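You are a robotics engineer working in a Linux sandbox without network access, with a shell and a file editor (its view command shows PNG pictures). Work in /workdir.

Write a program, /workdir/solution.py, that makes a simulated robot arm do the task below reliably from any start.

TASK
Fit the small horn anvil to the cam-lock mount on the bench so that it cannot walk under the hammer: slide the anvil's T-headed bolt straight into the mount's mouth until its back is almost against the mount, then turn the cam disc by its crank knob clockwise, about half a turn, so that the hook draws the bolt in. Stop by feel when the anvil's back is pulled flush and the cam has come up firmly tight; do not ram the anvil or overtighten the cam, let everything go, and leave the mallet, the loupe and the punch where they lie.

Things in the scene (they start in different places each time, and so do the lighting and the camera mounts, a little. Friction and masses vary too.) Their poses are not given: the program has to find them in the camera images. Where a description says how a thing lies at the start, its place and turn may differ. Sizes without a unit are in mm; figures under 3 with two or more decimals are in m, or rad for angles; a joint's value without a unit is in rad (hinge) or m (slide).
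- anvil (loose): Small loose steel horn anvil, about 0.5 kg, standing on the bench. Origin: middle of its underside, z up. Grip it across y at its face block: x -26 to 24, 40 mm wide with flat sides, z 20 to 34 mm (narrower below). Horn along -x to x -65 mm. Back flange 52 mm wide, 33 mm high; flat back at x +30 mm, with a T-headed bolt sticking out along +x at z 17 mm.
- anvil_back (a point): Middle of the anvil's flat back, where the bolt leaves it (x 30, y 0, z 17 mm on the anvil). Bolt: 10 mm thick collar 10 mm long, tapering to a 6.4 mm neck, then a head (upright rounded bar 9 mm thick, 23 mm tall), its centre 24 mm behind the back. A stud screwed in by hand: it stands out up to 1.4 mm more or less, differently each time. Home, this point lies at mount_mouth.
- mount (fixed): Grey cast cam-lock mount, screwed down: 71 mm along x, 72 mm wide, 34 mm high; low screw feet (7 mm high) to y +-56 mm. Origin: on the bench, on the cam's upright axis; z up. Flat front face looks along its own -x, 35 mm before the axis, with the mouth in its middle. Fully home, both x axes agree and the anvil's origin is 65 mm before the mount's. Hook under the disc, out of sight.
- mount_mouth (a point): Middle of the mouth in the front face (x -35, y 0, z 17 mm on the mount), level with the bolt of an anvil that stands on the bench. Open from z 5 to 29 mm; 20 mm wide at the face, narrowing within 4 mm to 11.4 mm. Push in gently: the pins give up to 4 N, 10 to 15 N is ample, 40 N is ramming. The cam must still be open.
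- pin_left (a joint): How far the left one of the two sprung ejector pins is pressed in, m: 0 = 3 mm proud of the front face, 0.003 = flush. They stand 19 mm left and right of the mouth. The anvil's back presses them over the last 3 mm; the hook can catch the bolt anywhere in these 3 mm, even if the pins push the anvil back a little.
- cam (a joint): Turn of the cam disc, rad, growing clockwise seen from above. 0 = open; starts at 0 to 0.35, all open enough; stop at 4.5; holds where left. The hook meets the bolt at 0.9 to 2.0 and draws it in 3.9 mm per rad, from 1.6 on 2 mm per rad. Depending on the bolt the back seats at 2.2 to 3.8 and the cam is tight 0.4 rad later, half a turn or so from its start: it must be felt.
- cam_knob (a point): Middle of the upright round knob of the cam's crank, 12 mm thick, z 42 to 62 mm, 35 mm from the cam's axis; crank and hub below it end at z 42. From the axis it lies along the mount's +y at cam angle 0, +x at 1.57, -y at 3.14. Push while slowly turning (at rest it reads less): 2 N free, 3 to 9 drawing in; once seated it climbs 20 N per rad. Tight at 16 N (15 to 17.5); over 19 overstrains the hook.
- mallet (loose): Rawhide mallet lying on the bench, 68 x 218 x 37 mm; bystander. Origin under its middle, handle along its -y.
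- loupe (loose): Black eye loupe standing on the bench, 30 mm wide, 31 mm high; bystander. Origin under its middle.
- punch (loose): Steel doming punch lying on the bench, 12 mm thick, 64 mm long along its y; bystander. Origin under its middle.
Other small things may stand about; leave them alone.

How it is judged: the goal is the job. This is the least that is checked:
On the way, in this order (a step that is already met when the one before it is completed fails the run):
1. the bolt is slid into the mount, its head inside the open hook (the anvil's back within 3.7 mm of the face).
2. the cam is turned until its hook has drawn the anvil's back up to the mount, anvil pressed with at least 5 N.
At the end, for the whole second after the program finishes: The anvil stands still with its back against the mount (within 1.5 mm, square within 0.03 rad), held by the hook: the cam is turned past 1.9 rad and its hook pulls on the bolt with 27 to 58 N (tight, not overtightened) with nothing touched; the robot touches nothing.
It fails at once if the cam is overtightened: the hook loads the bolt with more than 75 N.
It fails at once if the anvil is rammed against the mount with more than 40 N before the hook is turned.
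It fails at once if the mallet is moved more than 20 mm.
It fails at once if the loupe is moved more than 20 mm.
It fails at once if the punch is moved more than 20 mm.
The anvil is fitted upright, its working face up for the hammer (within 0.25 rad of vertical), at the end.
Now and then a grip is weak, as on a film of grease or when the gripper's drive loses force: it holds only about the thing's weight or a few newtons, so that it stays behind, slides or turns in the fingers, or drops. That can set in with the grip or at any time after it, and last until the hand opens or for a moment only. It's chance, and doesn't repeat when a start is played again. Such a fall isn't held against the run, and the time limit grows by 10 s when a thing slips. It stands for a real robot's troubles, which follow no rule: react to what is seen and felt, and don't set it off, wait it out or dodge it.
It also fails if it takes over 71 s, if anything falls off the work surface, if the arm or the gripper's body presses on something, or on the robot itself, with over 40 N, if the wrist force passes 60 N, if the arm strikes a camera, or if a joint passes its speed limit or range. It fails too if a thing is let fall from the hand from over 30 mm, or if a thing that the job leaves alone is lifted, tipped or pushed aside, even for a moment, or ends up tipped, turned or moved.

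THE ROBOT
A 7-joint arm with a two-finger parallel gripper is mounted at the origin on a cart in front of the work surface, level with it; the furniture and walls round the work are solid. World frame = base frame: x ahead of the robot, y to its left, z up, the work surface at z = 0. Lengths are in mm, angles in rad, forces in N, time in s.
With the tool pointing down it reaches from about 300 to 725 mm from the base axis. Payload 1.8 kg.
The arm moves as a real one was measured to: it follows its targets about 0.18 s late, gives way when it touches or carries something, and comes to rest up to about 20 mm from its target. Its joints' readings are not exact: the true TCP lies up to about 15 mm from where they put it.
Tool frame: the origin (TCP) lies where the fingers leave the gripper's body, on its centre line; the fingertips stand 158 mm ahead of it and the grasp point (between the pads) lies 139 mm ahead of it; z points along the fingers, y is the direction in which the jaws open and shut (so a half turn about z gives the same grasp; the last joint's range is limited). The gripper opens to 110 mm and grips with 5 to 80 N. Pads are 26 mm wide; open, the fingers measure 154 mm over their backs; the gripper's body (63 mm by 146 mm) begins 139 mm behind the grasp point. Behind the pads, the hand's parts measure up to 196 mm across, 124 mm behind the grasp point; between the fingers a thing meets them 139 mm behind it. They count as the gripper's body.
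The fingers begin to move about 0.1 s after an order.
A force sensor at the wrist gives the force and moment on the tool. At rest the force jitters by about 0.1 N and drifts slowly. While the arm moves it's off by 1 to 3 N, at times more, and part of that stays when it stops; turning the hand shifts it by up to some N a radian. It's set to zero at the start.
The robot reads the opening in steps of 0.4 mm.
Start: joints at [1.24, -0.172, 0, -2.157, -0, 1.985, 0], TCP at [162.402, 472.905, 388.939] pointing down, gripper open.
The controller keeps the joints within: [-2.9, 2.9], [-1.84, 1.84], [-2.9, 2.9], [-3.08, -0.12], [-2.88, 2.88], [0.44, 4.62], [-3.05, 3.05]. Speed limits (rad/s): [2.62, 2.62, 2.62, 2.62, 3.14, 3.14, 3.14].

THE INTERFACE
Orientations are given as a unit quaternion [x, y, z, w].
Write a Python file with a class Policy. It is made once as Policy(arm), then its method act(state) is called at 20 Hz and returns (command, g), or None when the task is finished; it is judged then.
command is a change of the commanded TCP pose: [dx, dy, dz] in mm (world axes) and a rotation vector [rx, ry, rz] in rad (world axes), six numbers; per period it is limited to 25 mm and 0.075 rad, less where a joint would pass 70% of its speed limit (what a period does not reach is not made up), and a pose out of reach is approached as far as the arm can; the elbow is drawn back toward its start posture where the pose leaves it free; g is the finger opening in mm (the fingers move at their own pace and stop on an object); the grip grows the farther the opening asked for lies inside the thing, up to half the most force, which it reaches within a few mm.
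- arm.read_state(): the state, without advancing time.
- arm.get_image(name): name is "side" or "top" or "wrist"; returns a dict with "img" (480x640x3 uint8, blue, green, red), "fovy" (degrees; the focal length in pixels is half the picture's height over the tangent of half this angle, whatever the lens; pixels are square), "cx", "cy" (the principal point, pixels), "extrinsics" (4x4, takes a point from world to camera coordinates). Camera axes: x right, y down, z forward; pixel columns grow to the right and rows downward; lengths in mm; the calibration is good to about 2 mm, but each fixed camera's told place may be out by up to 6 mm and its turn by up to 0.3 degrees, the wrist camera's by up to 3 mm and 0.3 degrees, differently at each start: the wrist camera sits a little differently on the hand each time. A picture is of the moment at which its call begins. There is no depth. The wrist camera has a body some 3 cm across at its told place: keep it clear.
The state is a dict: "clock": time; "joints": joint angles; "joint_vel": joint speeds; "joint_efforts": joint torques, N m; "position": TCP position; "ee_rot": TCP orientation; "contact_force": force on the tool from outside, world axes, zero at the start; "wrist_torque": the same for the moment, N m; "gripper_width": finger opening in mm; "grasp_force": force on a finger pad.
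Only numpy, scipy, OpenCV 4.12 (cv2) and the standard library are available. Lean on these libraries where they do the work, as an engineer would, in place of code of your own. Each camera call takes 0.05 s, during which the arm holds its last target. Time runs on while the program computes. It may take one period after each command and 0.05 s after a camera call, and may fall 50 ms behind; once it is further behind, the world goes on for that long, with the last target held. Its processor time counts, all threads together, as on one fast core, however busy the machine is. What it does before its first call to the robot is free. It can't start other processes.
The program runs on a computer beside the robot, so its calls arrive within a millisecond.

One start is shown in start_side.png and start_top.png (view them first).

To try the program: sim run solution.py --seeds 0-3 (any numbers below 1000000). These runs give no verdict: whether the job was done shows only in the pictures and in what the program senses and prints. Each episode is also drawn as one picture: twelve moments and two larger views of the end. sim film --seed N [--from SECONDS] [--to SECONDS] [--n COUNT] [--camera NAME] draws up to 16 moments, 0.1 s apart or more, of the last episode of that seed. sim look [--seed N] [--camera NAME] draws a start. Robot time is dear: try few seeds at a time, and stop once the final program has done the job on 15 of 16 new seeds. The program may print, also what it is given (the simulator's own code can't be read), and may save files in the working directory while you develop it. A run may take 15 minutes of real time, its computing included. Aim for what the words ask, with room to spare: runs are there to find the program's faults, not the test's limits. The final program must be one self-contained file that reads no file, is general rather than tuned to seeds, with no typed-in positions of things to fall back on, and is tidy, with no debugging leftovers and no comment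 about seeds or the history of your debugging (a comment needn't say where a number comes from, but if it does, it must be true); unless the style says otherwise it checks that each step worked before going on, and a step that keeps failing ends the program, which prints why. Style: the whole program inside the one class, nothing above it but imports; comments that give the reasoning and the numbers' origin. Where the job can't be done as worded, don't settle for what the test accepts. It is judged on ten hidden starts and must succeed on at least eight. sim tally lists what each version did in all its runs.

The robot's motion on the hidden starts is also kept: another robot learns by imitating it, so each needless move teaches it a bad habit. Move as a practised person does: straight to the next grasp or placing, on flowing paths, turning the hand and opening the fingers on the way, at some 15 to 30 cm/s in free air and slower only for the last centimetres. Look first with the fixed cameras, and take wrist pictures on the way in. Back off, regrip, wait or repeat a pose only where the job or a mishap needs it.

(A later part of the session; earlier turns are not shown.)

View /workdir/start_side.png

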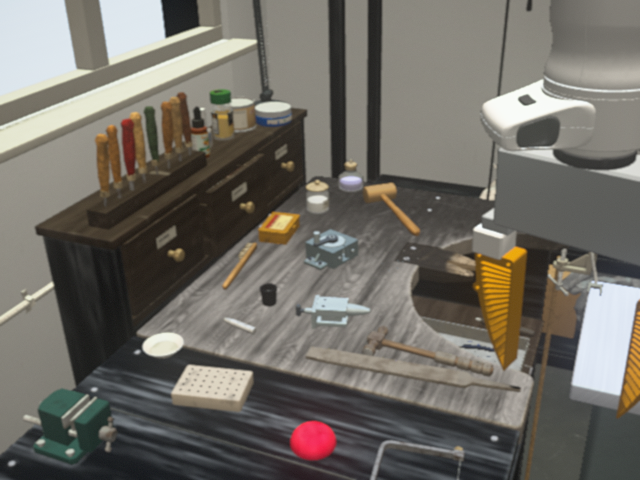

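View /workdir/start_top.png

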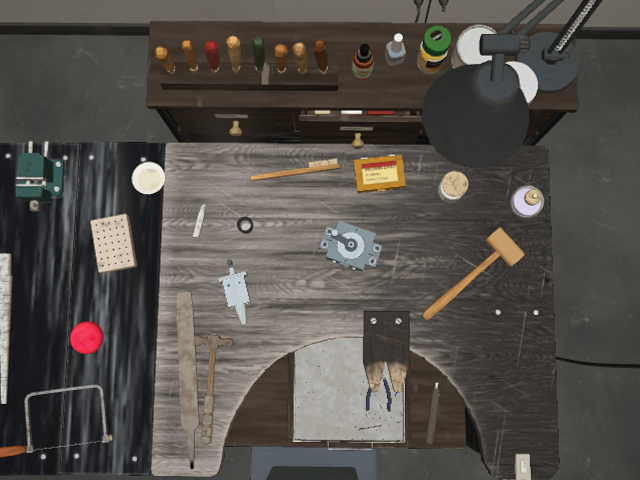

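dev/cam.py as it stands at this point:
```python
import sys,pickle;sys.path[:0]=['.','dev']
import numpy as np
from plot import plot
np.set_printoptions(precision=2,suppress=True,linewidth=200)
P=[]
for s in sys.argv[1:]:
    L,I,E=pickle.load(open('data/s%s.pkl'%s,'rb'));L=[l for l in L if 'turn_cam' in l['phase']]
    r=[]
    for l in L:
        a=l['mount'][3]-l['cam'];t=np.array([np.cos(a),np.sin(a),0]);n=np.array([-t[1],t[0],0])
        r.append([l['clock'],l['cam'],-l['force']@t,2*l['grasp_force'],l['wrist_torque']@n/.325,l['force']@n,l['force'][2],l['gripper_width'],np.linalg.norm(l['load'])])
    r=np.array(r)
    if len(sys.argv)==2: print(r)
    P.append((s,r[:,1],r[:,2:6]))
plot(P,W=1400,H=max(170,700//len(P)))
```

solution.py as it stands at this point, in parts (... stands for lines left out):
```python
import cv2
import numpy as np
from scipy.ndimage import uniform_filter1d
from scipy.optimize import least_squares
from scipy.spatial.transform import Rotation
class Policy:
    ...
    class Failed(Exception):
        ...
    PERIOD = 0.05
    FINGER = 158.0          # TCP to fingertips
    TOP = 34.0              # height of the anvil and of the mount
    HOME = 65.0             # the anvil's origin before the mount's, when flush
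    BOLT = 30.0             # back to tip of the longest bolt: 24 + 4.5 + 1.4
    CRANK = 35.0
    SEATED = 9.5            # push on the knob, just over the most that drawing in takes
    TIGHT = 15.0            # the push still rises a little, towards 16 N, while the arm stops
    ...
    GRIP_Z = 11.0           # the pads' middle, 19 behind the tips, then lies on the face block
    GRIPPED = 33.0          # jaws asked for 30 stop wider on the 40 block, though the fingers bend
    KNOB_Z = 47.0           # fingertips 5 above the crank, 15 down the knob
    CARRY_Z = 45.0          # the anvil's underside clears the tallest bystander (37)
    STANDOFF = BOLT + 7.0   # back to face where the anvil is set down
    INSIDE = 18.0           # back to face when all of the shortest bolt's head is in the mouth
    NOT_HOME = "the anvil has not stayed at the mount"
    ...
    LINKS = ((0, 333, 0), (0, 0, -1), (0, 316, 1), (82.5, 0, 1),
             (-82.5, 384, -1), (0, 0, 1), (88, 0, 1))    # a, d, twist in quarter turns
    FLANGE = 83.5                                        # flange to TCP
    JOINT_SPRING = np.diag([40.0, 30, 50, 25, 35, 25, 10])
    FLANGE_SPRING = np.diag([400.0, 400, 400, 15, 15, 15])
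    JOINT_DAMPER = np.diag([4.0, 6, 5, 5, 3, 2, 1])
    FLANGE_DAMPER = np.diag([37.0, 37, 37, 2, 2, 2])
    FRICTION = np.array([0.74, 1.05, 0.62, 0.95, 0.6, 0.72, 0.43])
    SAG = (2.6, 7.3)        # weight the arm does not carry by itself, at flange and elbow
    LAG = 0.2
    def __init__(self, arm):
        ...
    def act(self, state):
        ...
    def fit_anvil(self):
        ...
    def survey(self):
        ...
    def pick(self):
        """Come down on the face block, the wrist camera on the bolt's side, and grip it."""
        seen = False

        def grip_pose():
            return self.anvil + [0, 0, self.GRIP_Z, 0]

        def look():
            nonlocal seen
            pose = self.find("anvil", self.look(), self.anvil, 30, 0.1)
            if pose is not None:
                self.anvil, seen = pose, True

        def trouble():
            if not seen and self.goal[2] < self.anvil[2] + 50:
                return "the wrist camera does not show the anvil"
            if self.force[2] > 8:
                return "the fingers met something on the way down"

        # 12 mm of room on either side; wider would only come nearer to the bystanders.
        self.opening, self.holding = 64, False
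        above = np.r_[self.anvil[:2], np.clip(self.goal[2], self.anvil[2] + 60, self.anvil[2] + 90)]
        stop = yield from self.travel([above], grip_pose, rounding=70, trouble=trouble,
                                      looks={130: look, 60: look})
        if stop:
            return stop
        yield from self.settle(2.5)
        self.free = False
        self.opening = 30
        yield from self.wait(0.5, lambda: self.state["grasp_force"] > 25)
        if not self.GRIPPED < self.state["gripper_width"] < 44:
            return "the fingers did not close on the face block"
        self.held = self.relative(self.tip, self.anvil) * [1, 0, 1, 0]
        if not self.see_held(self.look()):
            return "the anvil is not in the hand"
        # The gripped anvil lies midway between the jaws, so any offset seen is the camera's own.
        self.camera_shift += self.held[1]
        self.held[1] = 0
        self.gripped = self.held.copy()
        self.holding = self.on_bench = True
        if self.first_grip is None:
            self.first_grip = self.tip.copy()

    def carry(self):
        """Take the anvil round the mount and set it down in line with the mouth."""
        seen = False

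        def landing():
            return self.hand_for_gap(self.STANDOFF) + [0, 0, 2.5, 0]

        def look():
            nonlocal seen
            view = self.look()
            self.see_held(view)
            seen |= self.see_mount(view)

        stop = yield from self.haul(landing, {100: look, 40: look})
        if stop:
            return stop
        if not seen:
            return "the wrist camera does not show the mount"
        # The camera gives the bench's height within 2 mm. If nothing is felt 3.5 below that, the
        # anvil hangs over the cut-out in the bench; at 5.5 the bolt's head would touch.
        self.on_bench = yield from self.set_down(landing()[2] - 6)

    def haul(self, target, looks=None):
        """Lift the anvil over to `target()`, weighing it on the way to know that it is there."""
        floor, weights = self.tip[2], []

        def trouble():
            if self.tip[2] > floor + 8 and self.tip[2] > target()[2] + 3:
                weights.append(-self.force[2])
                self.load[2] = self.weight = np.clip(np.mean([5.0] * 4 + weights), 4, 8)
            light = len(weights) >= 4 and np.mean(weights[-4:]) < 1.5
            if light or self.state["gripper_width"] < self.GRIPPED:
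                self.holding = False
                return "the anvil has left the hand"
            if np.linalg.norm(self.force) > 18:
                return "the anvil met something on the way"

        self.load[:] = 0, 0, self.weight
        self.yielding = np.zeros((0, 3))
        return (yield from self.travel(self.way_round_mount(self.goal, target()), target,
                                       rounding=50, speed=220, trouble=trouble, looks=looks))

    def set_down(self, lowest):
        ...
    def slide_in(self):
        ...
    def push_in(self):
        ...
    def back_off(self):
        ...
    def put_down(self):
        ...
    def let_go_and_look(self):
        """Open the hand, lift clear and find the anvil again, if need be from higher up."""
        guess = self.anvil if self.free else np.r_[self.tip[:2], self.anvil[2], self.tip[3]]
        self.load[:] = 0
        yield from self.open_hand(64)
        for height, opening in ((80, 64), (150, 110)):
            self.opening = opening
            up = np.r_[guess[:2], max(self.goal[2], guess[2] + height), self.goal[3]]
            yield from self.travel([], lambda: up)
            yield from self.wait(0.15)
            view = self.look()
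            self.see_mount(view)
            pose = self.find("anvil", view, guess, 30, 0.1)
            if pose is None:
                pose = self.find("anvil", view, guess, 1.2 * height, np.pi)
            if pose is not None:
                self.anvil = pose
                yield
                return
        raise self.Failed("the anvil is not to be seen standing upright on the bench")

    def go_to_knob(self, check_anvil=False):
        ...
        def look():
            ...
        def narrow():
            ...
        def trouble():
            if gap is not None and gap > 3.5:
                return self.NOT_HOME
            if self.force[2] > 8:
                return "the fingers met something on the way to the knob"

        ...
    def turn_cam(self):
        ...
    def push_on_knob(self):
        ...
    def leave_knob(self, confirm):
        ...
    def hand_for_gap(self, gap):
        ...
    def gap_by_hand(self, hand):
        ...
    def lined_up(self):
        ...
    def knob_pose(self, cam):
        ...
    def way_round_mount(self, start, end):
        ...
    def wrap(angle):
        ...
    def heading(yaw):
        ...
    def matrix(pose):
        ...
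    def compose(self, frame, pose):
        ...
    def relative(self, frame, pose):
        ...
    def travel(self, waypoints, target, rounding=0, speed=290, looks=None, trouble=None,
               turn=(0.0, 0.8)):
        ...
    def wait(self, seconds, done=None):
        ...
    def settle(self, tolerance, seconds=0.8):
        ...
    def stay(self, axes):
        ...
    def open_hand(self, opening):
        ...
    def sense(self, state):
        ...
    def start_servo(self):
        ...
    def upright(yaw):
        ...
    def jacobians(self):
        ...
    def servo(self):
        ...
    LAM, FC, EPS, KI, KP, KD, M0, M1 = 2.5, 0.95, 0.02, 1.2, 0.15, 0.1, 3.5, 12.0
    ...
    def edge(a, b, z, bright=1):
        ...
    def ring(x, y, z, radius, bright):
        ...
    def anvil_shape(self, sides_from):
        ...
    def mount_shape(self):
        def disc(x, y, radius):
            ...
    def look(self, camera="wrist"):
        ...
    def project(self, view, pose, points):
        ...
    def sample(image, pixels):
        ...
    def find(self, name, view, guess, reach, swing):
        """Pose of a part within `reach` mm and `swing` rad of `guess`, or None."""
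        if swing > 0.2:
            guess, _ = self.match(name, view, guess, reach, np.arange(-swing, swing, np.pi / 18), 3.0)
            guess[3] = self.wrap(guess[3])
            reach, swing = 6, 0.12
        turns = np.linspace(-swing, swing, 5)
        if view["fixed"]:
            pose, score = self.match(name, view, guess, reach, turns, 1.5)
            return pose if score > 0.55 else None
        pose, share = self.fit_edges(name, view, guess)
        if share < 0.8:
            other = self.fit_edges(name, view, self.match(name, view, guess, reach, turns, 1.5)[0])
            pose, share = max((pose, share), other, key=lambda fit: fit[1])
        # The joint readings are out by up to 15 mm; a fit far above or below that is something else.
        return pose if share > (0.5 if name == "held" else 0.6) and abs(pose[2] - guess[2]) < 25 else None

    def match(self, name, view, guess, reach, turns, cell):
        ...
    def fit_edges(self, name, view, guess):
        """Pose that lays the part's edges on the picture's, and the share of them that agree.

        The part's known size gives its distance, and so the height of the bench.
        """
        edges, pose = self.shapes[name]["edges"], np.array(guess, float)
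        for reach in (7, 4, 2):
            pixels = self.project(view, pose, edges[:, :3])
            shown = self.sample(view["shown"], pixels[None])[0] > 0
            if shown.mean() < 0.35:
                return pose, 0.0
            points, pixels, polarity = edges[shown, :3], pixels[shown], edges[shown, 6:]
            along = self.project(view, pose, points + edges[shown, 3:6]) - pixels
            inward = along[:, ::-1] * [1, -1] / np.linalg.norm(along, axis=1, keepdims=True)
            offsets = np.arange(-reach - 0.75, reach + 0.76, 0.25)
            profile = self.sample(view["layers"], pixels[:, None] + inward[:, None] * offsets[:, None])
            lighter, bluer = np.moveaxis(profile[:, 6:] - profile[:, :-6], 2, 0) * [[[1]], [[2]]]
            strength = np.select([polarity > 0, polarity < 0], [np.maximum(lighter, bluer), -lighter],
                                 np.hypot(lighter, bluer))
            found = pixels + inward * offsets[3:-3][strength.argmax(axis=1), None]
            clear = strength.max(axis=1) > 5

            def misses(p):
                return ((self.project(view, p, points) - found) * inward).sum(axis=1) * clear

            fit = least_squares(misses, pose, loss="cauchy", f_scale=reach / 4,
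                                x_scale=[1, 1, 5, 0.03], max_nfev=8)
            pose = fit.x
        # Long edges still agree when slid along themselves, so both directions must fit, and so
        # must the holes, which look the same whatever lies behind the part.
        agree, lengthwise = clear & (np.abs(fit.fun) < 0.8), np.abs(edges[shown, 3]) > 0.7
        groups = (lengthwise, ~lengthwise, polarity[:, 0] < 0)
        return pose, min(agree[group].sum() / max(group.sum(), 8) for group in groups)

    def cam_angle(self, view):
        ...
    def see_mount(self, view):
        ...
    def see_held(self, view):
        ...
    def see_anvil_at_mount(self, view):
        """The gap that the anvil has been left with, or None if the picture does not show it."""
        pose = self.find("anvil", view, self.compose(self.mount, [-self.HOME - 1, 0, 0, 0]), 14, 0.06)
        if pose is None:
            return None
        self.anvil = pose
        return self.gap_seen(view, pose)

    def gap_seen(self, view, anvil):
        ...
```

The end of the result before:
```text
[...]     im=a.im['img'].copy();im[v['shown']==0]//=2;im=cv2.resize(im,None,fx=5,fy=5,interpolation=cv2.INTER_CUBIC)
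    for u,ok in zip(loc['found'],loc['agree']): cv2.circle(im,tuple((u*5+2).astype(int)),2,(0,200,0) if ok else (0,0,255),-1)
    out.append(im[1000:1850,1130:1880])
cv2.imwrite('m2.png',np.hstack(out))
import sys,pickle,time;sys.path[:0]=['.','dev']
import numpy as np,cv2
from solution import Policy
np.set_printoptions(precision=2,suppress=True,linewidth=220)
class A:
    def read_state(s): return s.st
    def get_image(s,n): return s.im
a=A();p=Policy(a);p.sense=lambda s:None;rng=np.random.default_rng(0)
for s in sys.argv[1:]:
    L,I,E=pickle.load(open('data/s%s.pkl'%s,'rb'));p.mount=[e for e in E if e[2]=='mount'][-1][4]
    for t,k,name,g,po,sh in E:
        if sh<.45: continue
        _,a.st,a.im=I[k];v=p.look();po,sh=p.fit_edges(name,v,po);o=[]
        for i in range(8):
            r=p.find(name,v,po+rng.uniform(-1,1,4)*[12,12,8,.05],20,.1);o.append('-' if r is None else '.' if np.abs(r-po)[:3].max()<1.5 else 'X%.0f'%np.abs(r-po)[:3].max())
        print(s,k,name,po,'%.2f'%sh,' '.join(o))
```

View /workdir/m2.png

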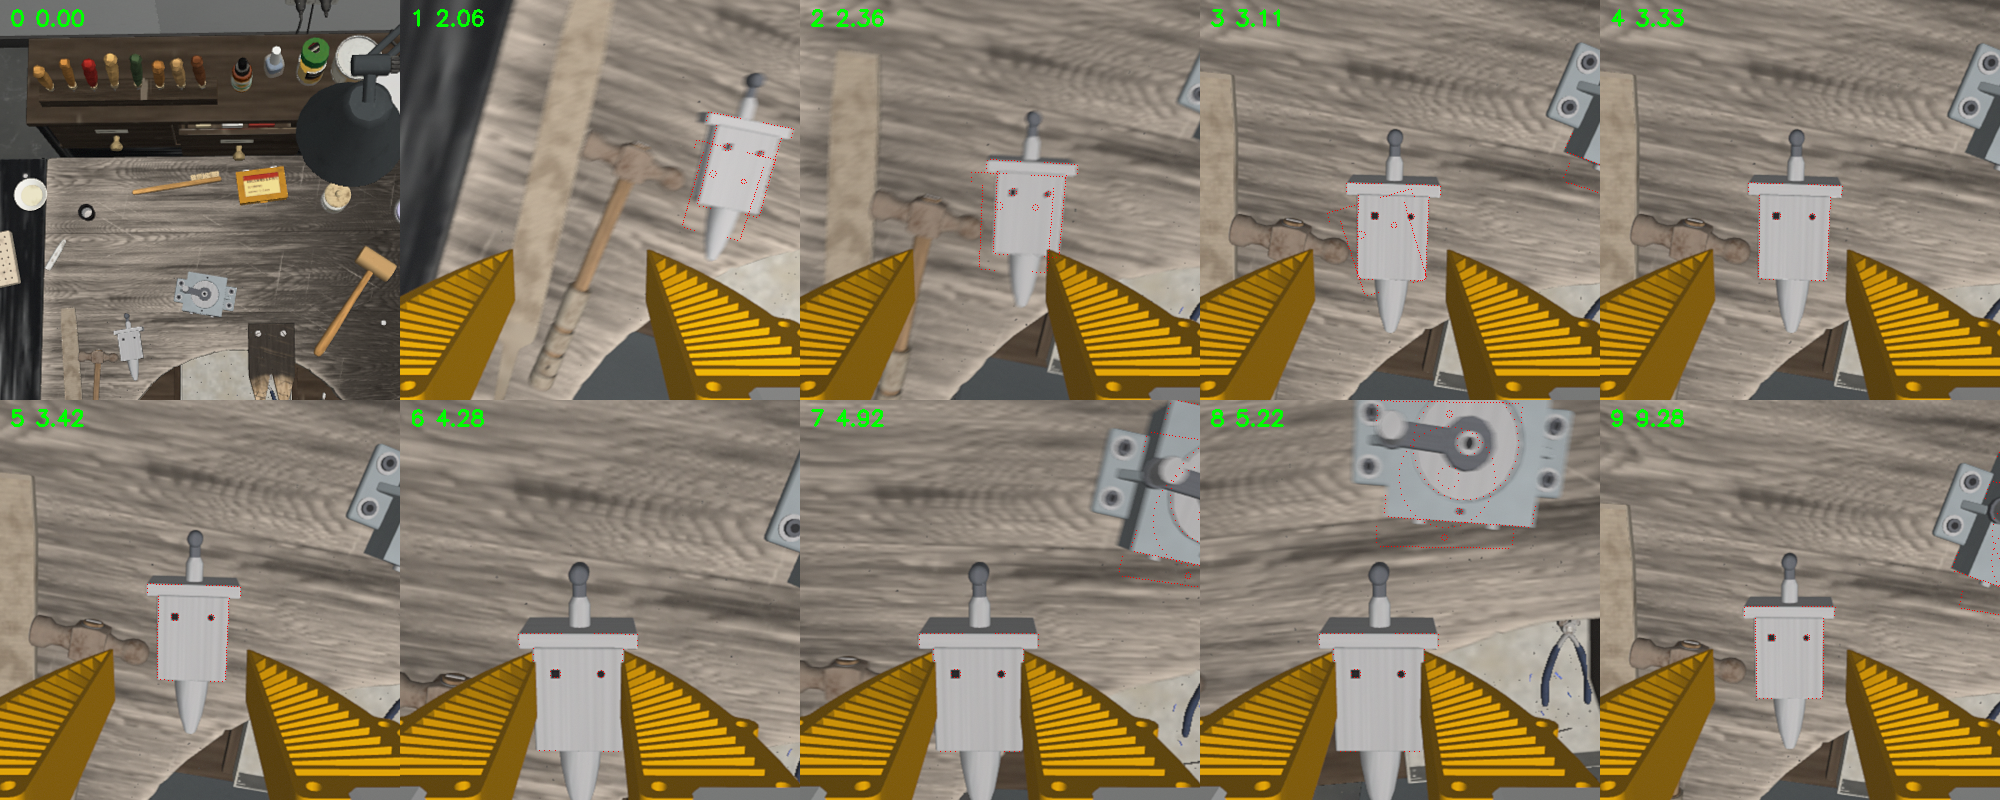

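```bash
cd /workdir && cat > dev/accept.py <<'P'
import sys,pickle,time;sys.path[:0]=['.','dev']
import numpy as np,cv2
from solution import Policy
np.set_printoptions(precision=2,suppress=True,linewidth=220)
class A:
    def read_state(s): return s.st
    def get_image(s,n): return s.im
a=A();p=Policy(a);p.sense=lambda s:None;rng=np.random.default_rng(0)
def fit(name,v,g):
    loc={}
    def tr(f,ev,x):
        if f.f_code.co_name=='fit_edges' and ev=='return': loc.update(f.f_locals)
    sys.setprofile(tr);po,sh=p.fit_edges(name,v,g);sys.setprofile(None)
    if 'groups' not in loc or 'agree' not in loc or loc['shown'].mean()<.35: return po,None
    r=[loc['agree'][g].sum()/max(g.sum(),8) for g in loc['groups']]
    ag=loc['clear']&(np.abs(loc['fit'].fun)<1.5)
    r+=[ag[g].sum()/max(g.sum(),8) for g in loc['groups']]
    return po,r+[p.match(name,v,po,1.5,[0],1.5)[1],loc['shown'].mean()]
rows=[]
for s in sys.argv[1:]:
    L,I,E=pickle.load(open('data/s%s.pkl'%s,'rb'))
    M=[e for e in E if e[2]=='mount'];p.mount=max(M,key=lambda e:e[5])[4]
    for k in range(1,min(len(I),12)):
      for name in('anvil','held','mount'):
        c=[e for e in E if e[1]==k and e[2]==name]
        if not c: continue
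        e=max(c,key=lambda e:e[5]) if max(e[5] for e in c)>.3 else c[-1]
        if e[5]<.15 and not(s=='33' and name=='mount'): continue
        _,a.st,a.im=I[k];v=p.look();po,r=fit(name,v,e[4])
        if r is None: continue
        rows.append((s,k,name,1,r))
        if min(r[:3])<.75: print(s,k,name,po,np.array(r),'v %.2f'%np.linalg.norm(a.st['joint_vel']))
        for i in range(14):
            g=po+rng.uniform(-1,1,4)*[25,25,8,.1]*(1 if i<9 else 4)*[1,1,1 if i<9 else .25,1]
            if i>=7: g=p.match(name,v,g,14,np.linspace(-.1,.1,3),1.5)[0]
            q,r=fit(name,v,g)
            if r is not None and (np.hypot(*(q-po)[:2])>5 or abs(q[3]-po[3])>.06) and abs(q[2]-po[2])<25: rows.append((s,k,name,0,r,q-po))
pickle.dump(rows,open('data/acc.pkl','wb'))
for name in('anvil','held','mount'):
    T=np.array([r[4] for r in rows if r[2]==name and r[3]]);F=[r for r in rows if r[2]==name and not r[3]]
    print(name,len(T),'true min',T.min(0),'10%',np.percentile(T,10,axis=0),len(F))
    for key in (lambda r:r[4][6],lambda r:min(r[4][3:5]),lambda r:min(r[4][:3])):
        for r in sorted(F,key=key)[-4:]: print('   false',r[0],r[1],np.array(r[4]),r[5])
        print()
P
python3 dev/accept.py 0 1 5 6 16 17 31 27 35 33 22
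```

```text
5 7 mount [657.85 -33.77   5.83   0.27] [0.93 0.72 1.   0.95 0.77 1.   0.73 1.  ] v 0.07
5 8 mount [657.55 -33.91   5.78   0.27] [0.93 0.69 1.   0.95 0.87 1.   0.73 1.  ] v 0.12
6 7 mount [ 653.73 -132.11    9.66   -0.21] [0.93 0.74 1.   0.95 0.74 1.   0.7  1.  ] v 0.07
6 8 mount [ 653.41 -132.09    9.64   -0.21] [0.95 0.72 1.   0.95 0.74 1.   0.7  1.  ] v 0.16
16 7 mount [ 631.66 -158.51    8.72   -0.11] [0.93 0.71 1.   0.95 0.74 1.   0.71 1.  ] v 0.09
16 8 mount [ 631.36 -158.55    8.62   -0.11] [0.91 0.74 1.   0.93 0.74 1.   0.71 1.  ] v 0.20
17 6 anvil [ 433.91 -104.55    6.68   -0.02] [0.8  0.92 0.69 0.95 0.97 1.   0.7  0.49] v 0.16
31 7 mount [686.43 -18.13   7.77  -0.03] [0.91 0.71 1.   0.95 0.74 1.   0.69 1.  ] v 0.06
31 8 mount [686.17 -18.19   7.62  -0.03] [0.91 0.74 1.   0.95 0.79 1.   0.69 1.  ] v 0.13
35 8 anvil [430.56 -24.1   -0.47   0.32] [0.95 0.72 0.75 1.   1.   1.   0.72 1.  ] v 0.28
33 1 anvil [472.94 109.89  15.31   0.13] [0.71 0.69 0.44 0.85 0.78 0.88 0.77 1.  ] v 0.63
33 2 anvil [474.05 106.81   9.73   0.14] [0.59 0.91 0.5  0.87 1.   0.75 0.85 0.94] v 0.73
33 3 mount [563.4  -16.32   8.23  -0.18] [0.17 0.55 0.   0.2  0.63 0.   0.54 0.9 ] v 0.14
33 7 mount [561.01 -28.97   7.99  -0.18] [0.33 0.87 0.5  0.6  0.94 0.88 0.66 0.89] v 0.47
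33 8 mount [560.9  -30.08   6.21  -0.18] [0.37 0.88 0.75 0.58 0.92 0.88 0.64 0.59] v 0.39
33 9 mount [563.4  -17.71   8.24  -0.18] [0.13 0.63 0.   0.22 0.68 0.   0.6  0.95] v 0.06
22 4 mount [550.05 -97.64 -10.23   0.02] [0.21 0.3  0.25 0.26 0.41 0.38 0.36 0.63] v 0.11
22 8 mount [552.97 -78.39  20.73   0.02] [0.16 0.38 0.   0.29 0.54 0.   0.33 0.54] v 0.08
anvil 77 true min [0.59 0.69 0.44 0.85 0.78 0.75 0.4  0.49] 10% [0.91 0.89 0.85 1.   1.   1.   0.61 0.51] 742
   false 16 2 [0.74 0.47 0.   0.79 0.53 0.   0.8  1.  ] [-5.97 -2.97  0.66 -0.  ]
   false 5 1 [0.71 0.31 0.   0.73 0.31 0.   0.81 1.  ] [-5.86  2.6   0.02 -0.  ]
   false 0 1 [0.69 0.11 0.   0.71 0.17 0.   0.81 1.  ] [ 6.46 -1.98  0.6   0.  ]
   false 0 1 [0.72 0.47 0.   0.72 0.53 0.   0.83 1.  ] [-6.32  2.04 -0.24  0.  ]

   false 0 9 [0.67 0.55 0.   0.67 0.55 0.   0.46 0.68] [-6.6   1.08  0.19  0.  ]
   false 22 4 [0.69 0.53 0.   0.71 0.56 0.   0.74 1.  ] [ 5.96 -1.2   0.96 -0.  ]
   false 33 9 [0.69 0.56 0.   0.72 0.58 0.   0.75 1.  ] [5.67 0.77 0.03 0.  ]
   false 27 9 [0.57 0.58 0.   0.69 0.62 0.   0.32 0.54] [-1.56 -7.71 14.63 -0.  ]

   false 35 9 [0.55 0.25 0.38 0.59 0.25 0.44 0.43 1.  ] [18.15  5.73  0.53 -0.  ]
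   false 22 4 [0.28 0.25 0.25 0.41 0.47 0.38 0.42 1.  ] [26.55 -6.44  0.68 -0.06]
   false 22 5 [0.62 0.25 0.31 0.62 0.33 0.31 0.66 1.  ] [12.72 -2.63  1.49 -0.  ]
   false 17 5 [0.25 0.62 0.31 0.27 0.62 0.38 0.39 0.83] [20.    9.64  0.64 -0.02]

held 31 true min [0.8  0.92 0.81 0.94 0.97 1.   0.59 0.9 ] 10% [0.89 0.94 0.88 1.   0.97 1.   0.65 0.91] 296
   false 27 3 [0.05 0.76 0.   0.05 0.76 0.   0.74 0.9 ] [-0.47 -6.38 -0.05  0.  ]
   false 16 7 [0.09 0.06 0.   0.09 0.06 0.   0.77 0.98] [ 3.88  4.16 -3.99  0.1 ]
   false 31 7 [0.07 0.53 0.   0.07 0.53 0.   0.81 0.86] [-10.16  -1.01 -11.76   0.  ]
   false 31 7 [0.13 0.67 0.   0.13 0.67 0.   0.84 0.88] [-14.    -2.32 -24.72   0.01]

   false 5 3 [ 0.27  0.27  0.25  0.36  0.36  0.25 -0.01  0.38] [-84.99   1.76  13.41  -0.07]
   false 27 5 [0.18 0.5  0.06 0.36 0.5  0.19 0.21 0.93] [-25.58  84.55  13.31  -0.25]
   false 35 7 [0.11 0.28 0.12 0.37 0.4  0.44 0.09 0.76] [74.03 60.35  9.65  0.27]
   false 5 6 [0.19 0.3  0.19 0.38 0.48 0.31 0.03 0.67] [-36.36  99.51  11.5    0.15]

   false 31 4 [0.32 0.25 0.25 0.41 0.31 0.44 0.29 0.93] [  1.13 -19.93 -20.58  -0.11]
   false 33 8 [0.25 0.53 0.38 0.31 0.6  0.5  0.14 0.79] [ -4.42 -19.51  -8.95   0.  ]
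   false 22 11 [0.27 0.25 0.38 0.27 0.33 0.44 0.24 1.  ] [  2.43 -79.67  -3.01  -0.49]
   false 27 5 [0.28 0.36 0.88 0.33 0.43 1.   0.12 0.79] [-6.92 18.66 -3.39  0.05]

mount 60 true min [0.13 0.3  0.   0.2  0.41 0.   0.33 0.54] 10% [0.74 0.71 0.86 0.88 0.74 0.99 0.58 0.6 ] 643
   false 0 7 [0.16 0.14 0.   0.24 0.21 0.   0.67 1.  ] [3.43 2.81 0.77 0.12]
   false 1 9 [0.03 0.7  0.   0.03 0.72 0.   0.68 1.  ] [ 0.92 -5.87  0.08  0.  ]
   false 0 5 [0.1  0.63 0.   0.12 0.66 0.   0.69 1.  ] [ 1.32  7.15  0.27 -0.  ]
   false 5 8 [0.19 0.35 0.5  0.21 0.58 0.5  0.69 1.  ] [ 1.56 -1.53  4.57 -0.06]

   false 17 4 [0.32 0.4  0.   0.45 0.49 0.   0.17 0.59] [-104.46   44.17    5.41    0.15]
   false 35 6 [0.58 0.36 0.   0.58 0.48 0.   0.49 0.6 ] [-0.06 -0.    0.37  0.2 ]
   false 6 6 [0.64 0.46 0.   0.64 0.49 0.   0.59 0.61] [-0.05  0.03  0.36  0.26]
   false 33 9 [0.87 0.99 0.94 0.93 0.99 1.   0.58 0.91] [ -1.94 -10.68  -0.12   0.  ]

   false 6 5 [0.26 0.25 0.25 0.3  0.31 0.25 0.11 0.48] [ 24.98 -17.81   4.85  -0.06]
   false 6 9 [0.29 0.26 0.38 0.4  0.34 0.44 0.37 1.  ] [-13.19  -9.84  -7.14  -0.15]
   false 31 9 [0.28 0.33 0.31 0.34 0.54 0.38 0.01 0.64] [49.71 83.28 11.45 -0.16]
   false 33 9 [0.87 0.99 0.94 0.93 0.99 1.   0.58 0.91] [ -1.94 -10.68  -0.12   0.  ]
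```

```bash
cd /workdir && python3 - <<'P'
s=open('solution.py').read()
def rep(a,b):
    global s
    assert s.count(a)==1,(s.count(a),a)
    s=s.replace(a,b)
def block(a,b,new):
    global s
    i=s.index(a);j=s.index(b,i);s=s[:i]+new+s[j:]
rep('''        # must the holes, which look the same whatever lies behind the part.
        agree, lengthwise = clear & (np.abs(fit.fun) < 0.8),''','''        # must the holes, which look the same whatever lies behind the part. 1.5 pixels allow for
        # the blur of a picture taken on the move.
        agree, lengthwise = clear & (np.abs(fit.fun) < 1.5),''')
rep('''share > (0.5 if name == "held" else 0.6) and''','''share > 0.5 and''')
rep('''        if share < 0.8:''','''        if share < 0.7:''')
rep('''            if pose is not None:
                self.anvil, seen = pose, True
''','''            if pose is None:
                return
            if self.first_grip is None:
                # Most of what the top camera was out by holds for the mount as well.
                self.mount[:3] += pose[:3] - self.anvil[:3]
            self.anvil, seen = pose, True
''')
block('''        seen = False

        def landing():''','''        # The camera gives the bench's''','''        sightings, unseen = [], "the wrist camera does not show the mount"

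        def landing():
            return self.hand_for_gap(self.STANDOFF) + [0, 0, 2.5, 0]

        def look():
            view = self.look()
            self.see_held(view)
            sightings.append(self.see_mount(view))

        stop = yield from self.haul(landing, {100: look, 45: look},
                                    halt=lambda: sightings == [False, False] and unseen)
        if stop == unseen:
            # Still above the mount's top: look once more, standing still, before coming down.
            yield from self.wait(0.5)
            look()
            if sightings[-1]:
                above = np.r_[landing()[:2], self.goal[2]]
                stop = yield from self.travel([above], landing, rounding=10, speed=120)
        if stop:
            return stop
''')
rep('''    def haul(self, target, looks=None):''','''    def haul(self, target, looks=None, halt=None):''')
rep('''                return "the anvil met something on the way"
''','''                return "the anvil met something on the way"
            return halt and halt()
''')
rep('gap > 3.5:','gap > 3.7:')
open('solution.py','w').write(s)
P
python3 - <<'P'
import pickle,numpy as np
np.set_printoptions(precision=2,suppress=True,linewidth=200)
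L,I,E=pickle.load(open('/workdir/data/s22.pkl','rb'))
for l in L:
    if 2.9<l['clock']<9.2 and ('carry' in l['phase'] or 'wait' in l['phase']): print('%.2f %-22s w %.1f g %.1f'%(l['clock'],l['phase'][:22],l['gripper_width'],l['grasp_force']),l['tip'],l['force'],l['wrist_torque'],l['held'])
P
python3 dev/cam.py 27 35 22
```

View /workdir/m.png

```text
3.02 pick/settle/wait       w 63.9 g 0.0 [464.77  71.43  21.99  -0.2 ] [ 0.3   0.51 -0.53] [ 0.15 -0.14  0.04] [0. 0. 0. 0.]
3.08 pick/settle/wait       w 63.9 g 0.0 [465.12  71.05  19.97  -0.2 ] [ 0.01 -0.21 -0.22] [ 0.09 -0.11  0.05] [0. 0. 0. 0.]
3.12 pick/wait              w 63.9 g 0.0 [464.11  70.73  18.34  -0.2 ] [-0.24  0.22 -0.68] [ 0.08 -0.03  0.06] [0. 0. 0. 0.]
3.17 pick/wait              w 63.9 g 0.0 [463.49  70.59  17.42  -0.2 ] [-0.35  0.24 -0.48] [ 0.01 -0.01  0.04] [0. 0. 0. 0.]
3.23 pick/wait              w 63.9 g 0.0 [463.35  70.69  17.23  -0.2 ] [-0.36  0.31  0.11] [0.05 0.01 0.06] [0. 0. 0. 0.]
3.27 pick/wait              w 54.8 g 0.0 [463.31  70.83  17.19  -0.2 ] [-0.39 -0.   -0.25] [0.03 0.06 0.05] [0. 0. 0. 0.]
3.33 pick/wait              w 40.1 g 4.9 [463.25  71.04  17.15  -0.2 ] [0.76 7.4  0.74] [ 3.08 -0.37  0.01] [0. 0. 0. 0.]
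3.42 carry/haul/travel      w 37.8 g 40.0 [463.35  71.18  17.21  -0.2 ] [-0.81  0.96  2.12] [0.39 0.24 0.06] [ -2.25   0.   -12.76  -0.  ]
3.48 carry/haul/travel      w 37.8 g 40.0 [463.34  71.16  17.2   -0.2 ] [-0.69  1.23  2.31] [ 0.54  0.21 -0.01] [ -2.25   0.   -12.76  -0.  ]
3.52 carry/haul/travel      w 37.0 g 28.2 [463.45  71.2   17.37  -0.2 ] [ 0.74  0.68 -2.99] [ 0.15 -0.26  0.06] [ -2.25   0.   -12.76  -0.  ]
3.58 carry/haul/travel      w 37.8 g 21.4 [463.72  71.26  18.43  -0.2 ] [-0.36 -0.79 -3.2 ] [-0.24  0.13  0.06] [ -2.25   0.   -12.76  -0.  ]
3.62 carry/haul/travel      w 37.8 g 20.7 [464.1   71.15  21.11  -0.2 ] [-0.14 -0.9  -3.62] [-0.23  0.1   0.05] [ -2.25   0.   -12.76  -0.  ]
3.67 carry/haul/travel      w 37.4 g 20.6 [464.46  71.    25.77  -0.2 ] [ 0.21 -0.75 -4.25] [-0.25  0.07  0.05] [ -2.25   0.   -12.76  -0.  ]
3.73 carry/haul/travel      w 35.9 g 20.5 [464.7   70.79  32.57  -0.19] [-0.53 -1.77 -3.5 ] [-0.38  0.1   0.01] [ -2.25   0.   -12.76  -0.  ]
3.77 let_go_and_look/open_h w 32.1 g 0.0 [464.98  70.05  40.93  -0.19] [ 0.05  0.23 -1.26] [0.04 0.03 0.05] [ -2.25   0.   -12.76  -0.  ]
3.83 let_go_and_look/open_h w 30.6 g 0.0 [465.85  69.08  50.02  -0.18] [-0.3   1.    0.03] [ 0.14 -0.08  0.05] [ -2.25   0.   -12.76  -0.  ]
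3.88 let_go_and_look/open_h w 30.2 g 0.0 [466.09  66.98  57.8   -0.17] [0.37 1.6  2.09] [ 0.14 -0.09  0.04] [ -2.25   0.   -12.76  -0.  ]
3.92 let_go_and_look/open_h w 39.3 g 0.0 [464.75  63.5   62.29  -0.16] [0.29 0.8  3.55] [ 0.04 -0.03  0.04] [ -2.25   0.   -12.76  -0.  ]
3.98 let_go_and_look/open_h w 54.1 g 0.0 [463.14  60.19  62.9   -0.16] [ 0.25 -0.45  2.56] [-0.11 -0.02  0.05] [ -2.25   0.   -12.76  -0.  ]
4.47 let_go_and_look/wait   w 63.9 g 0.0 [463.86  69.49  78.65  -0.16] [-0.39  1.06  0.67] [0.04 0.   0.05] [ -2.25   0.   -12.76  -0.  ]
4.53 let_go_and_look/wait   w 63.9 g 0.0 [466.01  71.17  82.42  -0.16] [0.54 1.62 1.44] [ 0.08 -0.1   0.05] [ -2.25   0.   -12.76  -0.  ]
4.58 let_go_and_look/wait   w 63.9 g 0.0 [467.3   72.34  84.72  -0.16] [0.39 0.73 0.91] [ 0.13 -0.14  0.05] [ -2.25   0.   -12.76  -0.  ]
5.42 pick/settle/wait       w 63.9 g 0.0 [462.49  69.22  24.06  -0.2 ] [ 0.2  -0.07 -0.9 ] [ 0.08 -0.05  0.05] [ -2.25   0.   -12.76  -0.  ]
5.47 pick/settle/wait       w 63.9 g 0.0 [462.5   69.21  21.44  -0.2 ] [ 0.61 -0.38  0.09] [ 0.08 -0.05  0.04] [ -2.25   0.   -12.76  -0.  ]
5.53 pick/wait              w 63.9 g 0.0 [462.2   68.92  19.52  -0.2 ] [ 0.03  0.04 -0.21] [0.04 0.   0.04] [ -2.25   0.   -12.76  -0.  ]
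5.58 pick/wait              w 63.9 g 0.0 [462.25  68.67  18.31  -0.2 ] [ 0.06 -0.24 -0.42] [ 0.07 -0.01  0.05] [ -2.25   0.   -12.76  -0.  ]
5.62 pick/wait              w 63.9 g 0.0 [462.4   68.5   17.76  -0.2 ] [ 0.49 -0.14  0.19] [ 0.07 -0.14  0.04] [ -2.25   0.   -12.76  -0.  ]
5.67 pick/wait              w 54.8 g 0.0 [462.37  68.41  17.69  -0.2 ] [ 0.15 -0.26  0.37] [ 0.07 -0.07  0.04] [ -2.25   0.   -12.76  -0.  ]
5.72 pick/wait              w 40.1 g 1.4 [462.45  69.07  17.75  -0.2 ] [1.85 1.69 0.01] [ 0.83 -0.46  0.02] [ -2.25   0.   -12.76  -0.  ]
5.83 carry/haul/travel      w 36.3 g 40.0 [462.51  69.32  17.79  -0.2 ] [-0.53  0.46  1.16] [0.23 0.16 0.05] [ -1.61   0.   -13.14   0.  ]
5.88 carry/haul/travel      w 36.3 g 40.0 [462.52  69.27  17.79  -0.2 ] [-0.65  1.32  1.42] [0.61 0.23 0.04] [ -1.61   0.   -13.14   0.  ]
5.92 carry/haul/travel      w 36.3 g 40.0 [462.59  69.34  17.9   -0.2 ] [ 0.07  0.5  -1.87] [ 0.29 -0.    0.03] [ -1.61   0.   -13.14   0.  ]
5.97 carry/haul/travel      w 36.3 g 40.1 [462.76  69.42  18.7   -0.2 ] [-0.28 -0.55 -4.87] [-0.15  0.02  0.07] [ -1.61   0.   -13.14   0.  ]
6.03 carry/haul/travel      w 36.3 g 40.0 [462.78  69.41  20.67  -0.2 ] [-0.35 -0.61 -5.45] [-0.21 -0.04  0.06] [ -1.61   0.   -13.14   0.  ]
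6.08 carry/haul/travel      w 36.3 g 39.9 [462.72  69.37  24.36  -0.2 ] [-1.07 -0.48 -5.78] [-0.16  0.02  0.02] [ -1.61   0.   -13.14   0.  ]
6.12 carry/haul/travel      w 34.8 g 39.9 [462.63  69.26  30.19  -0.2 ] [-1.2  -0.94 -5.46] [-0.09  0.03  0.01] [ -1.61   0.   -13.14   0.  ]
6.17 let_go_and_look/open_h w 32.1 g 0.0 [462.87  68.93  37.88  -0.19] [-0.02  0.49 -1.54] [0.1  0.07 0.07] [ -1.61   0.   -13.14   0.  ]
6.22 let_go_and_look/open_h w 30.6 g 0.0 [464.22  68.01  46.98  -0.18] [-0.43  1.35  0.34] [0.16 0.01 0.05] [ -1.61   0.   -13.14   0.  ]
6.28 let_go_and_look/open_h w 30.2 g 0.0 [465.74  65.88  55.6   -0.17] [0.75 0.49 3.8 ] [ 0.19 -0.19  0.04] [ -1.61   0.   -13.14   0.  ]
6.33 let_go_and_look/open_h w 39.3 g 0.0 [465.71  62.54  61.1   -0.16] [ 0.61 -0.15  3.8 ] [ 0.03 -0.12  0.05] [ -1.61   0.   -13.14   0.  ]
6.38 let_go_and_look/open_h w 54.1 g 0.0 [464.55  59.27  62.55  -0.16] [-0.61 -0.77  1.76] [-0.04  0.06  0.06] [ -1.61   0.   -13.14   0.  ]
6.88 let_go_and_look/wait   w 63.9 g 0.0 [461.85  68.86  79.06  -0.16] [-0.42 -0.06  0.29] [0.03 0.02 0.04] [ -1.61   0.   -13.14   0.  ]
6.92 let_go_and_look/wait   w 63.9 g 0.0 [463.49  70.6   82.7   -0.16] [0.68 0.15 1.05] [ 0.11 -0.1   0.07] [ -1.61   0.   -13.14   0.  ]
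6.97 let_go_and_look/wait   w 63.9 g 0.0 [464.45  71.73  84.89  -0.16] [0.94 0.77 1.  ] [ 0.14 -0.13  0.04] [ -1.61   0.   -13.14   0.  ]
7.83 pick/settle/wait       w 63.9 g 0.0 [461.77  67.23  24.77  -0.19] [-0.16  0.77  0.11] [ 0.09 -0.08  0.05] [ -1.61   0.   -13.14   0.  ]
7.88 pick/settle/wait       w 63.9 g 0.0 [461.64  67.26  22.16  -0.19] [-0.13  0.1   0.1 ] [ 0.09 -0.03  0.04] [ -1.61   0.   -13.14   0.  ]
7.92 pick/wait              w 63.9 g 0.0 [461.34  66.98  20.25  -0.2 ] [-0.01  0.3  -0.35] [0.08 0.01 0.07] [ -1.61   0.   -13.14   0.  ]
7.97 pick/wait              w 63.9 g 0.0 [461.48  66.6   19.07  -0.2 ] [-0.04  0.03 -0.33] [ 0.05 -0.01  0.06] [ -1.61   0.   -13.14   0.  ]
8.03 pick/wait              w 63.9 g 0.0 [461.74  66.34  18.51  -0.2 ] [ 0.14  0.   -0.02] [ 0.06 -0.12  0.05] [ -1.61   0.   -13.14   0.  ]
8.07 pick/wait              w 54.8 g 0.0 [461.69  66.25  18.41  -0.2 ] [-0.01 -0.1   0.14] [ 0.05 -0.07  0.04] [ -1.61   0.   -13.14   0.  ]
8.12 pick/wait              w 40.1 g 0.9 [461.81  67.09  18.51  -0.2 ] [1.43 1.42 0.24] [ 0.48 -0.43  0.04] [ -1.61   0.   -13.14   0.  ]
8.22 carry/haul/travel      w 36.3 g 40.0 [461.88  67.37  18.56  -0.2 ] [-0.73  0.64  0.96] [0.28 0.18 0.03] [ -1.2    0.   -13.45  -0.  ]
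8.28 carry/haul/travel      w 36.3 g 40.0 [461.88  67.32  18.55  -0.2 ] [-0.83  1.69  0.94] [0.66 0.23 0.06] [ -1.2    0.   -13.45  -0.  ]
8.32 carry/haul/travel      w 36.3 g 40.0 [461.96  67.39  18.66  -0.2 ] [-0.11  0.77 -1.97] [0.33 0.06 0.03] [ -1.2    0.   -13.45  -0.  ]
8.38 carry/haul/travel      w 36.3 g 40.0 [462.08  67.48  19.29  -0.2 ] [-0.01 -0.14 -6.86] [ 0.05 -0.09  0.05] [ -1.2    0.   -13.45  -0.  ]
8.43 carry/haul/travel      w 36.3 g 40.0 [461.98  67.53  20.85  -0.2 ] [-0.49 -0.13 -7.58] [ 0.04 -0.06  0.05] [ -1.2    0.   -13.45  -0.  ]
8.47 carry/haul/travel      w 36.3 g 40.0 [461.64  67.59  23.97  -0.2 ] [-0.05 -0.27 -8.56] [ 0.02 -0.02  0.04] [ -1.2    0.   -13.45  -0.  ]
8.53 carry/haul/travel      w 36.3 g 40.0 [461.22  67.62  29.21  -0.19] [-0.51 -0.48 -8.13] [0.04 0.03 0.04] [ -1.2    0.   -13.45  -0.  ]
8.57 carry/haul/travel      w 36.3 g 40.0 [461.08  67.42  36.27  -0.19] [-0.62  0.25 -6.67] [0.16 0.01 0.05] [ -1.2    0.   -13.45  -0.  ]
8.62 carry/haul/travel      w 36.3 g 40.0 [461.4   66.38  44.12  -0.18] [-0.39  2.22 -5.04] [0.25 0.01 0.05] [ -1.2    0.   -13.45  -0.  ]
8.68 carry/haul/travel      w 36.3 g 40.0 [462.16  64.08  51.47  -0.17] [ 0.84  3.8  -4.23] [ 0.31 -0.11  0.06] [ -1.2    0.   -13.45  -0.  ]
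8.72 carry/haul/travel      w 36.3 g 40.0 [462.79  60.2   57.28  -0.16] [ 0.1   1.94 -3.37] [ 0.37 -0.13  0.05] [ -1.2    0.   -13.45  -0.  ]
8.78 carry/haul/travel      w 36.3 g 40.0 [462.66  54.38  61.16  -0.15] [ 0.35  2.59 -3.97] [ 0.42 -0.15  0.03] [ -1.2    0.   -13.45  -0.  ]
8.82 carry/haul/travel      w 36.3 g 40.0 [461.94  46.29  62.99  -0.14] [ 0.95  1.2  -3.92] [0.38 0.04 0.04] [ -1.2    0.   -13.45  -0.  ]
8.88 carry/haul/travel      w 36.3 g 40.0 [460.65  36.12  63.15  -0.13] [ 1.24  1.36 -3.93] [ 0.27 -0.11  0.03] [ -1.2    0.   -13.45  -0.  ]
8.93 carry/haul/travel      w 36.3 g 40.0 [458.73  24.44  62.43  -0.12] [ 1.    0.55 -6.06] [ 0.14 -0.05  0.05] [ -1.2    0.   -13.45  -0.  ]
8.97 carry/haul/travel      w 36.3 g 40.0 [456.78  12.12  61.5   -0.11] [ 1.47 -1.06 -6.91] [-0.05  0.04  0.05] [ -1.2    0.   -13.45  -0.  ]
9.03 carry/haul/travel      w 36.3 g 40.0 [455.23  -0.08  60.76  -0.1 ] [ 0.13 -0.24 -6.54] [-0.11  0.02  0.04] [ -1.2    0.   -13.45  -0.  ]
9.07 carry/haul/travel      w 36.3 g 40.0 [454.12 -11.64  60.42  -0.09] [-0.2  -1.23 -6.87] [-0.15 -0.01  0.06] [ -1.2    0.   -13.45  -0.  ]
9.12 carry/haul/travel      w 36.3 g 40.0 [453.18 -22.43  60.43  -0.08] [ 0.19 -0.69 -5.43] [-0.05 -0.05  0.05] [ -1.2    0.   -13.45  -0.  ]
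```

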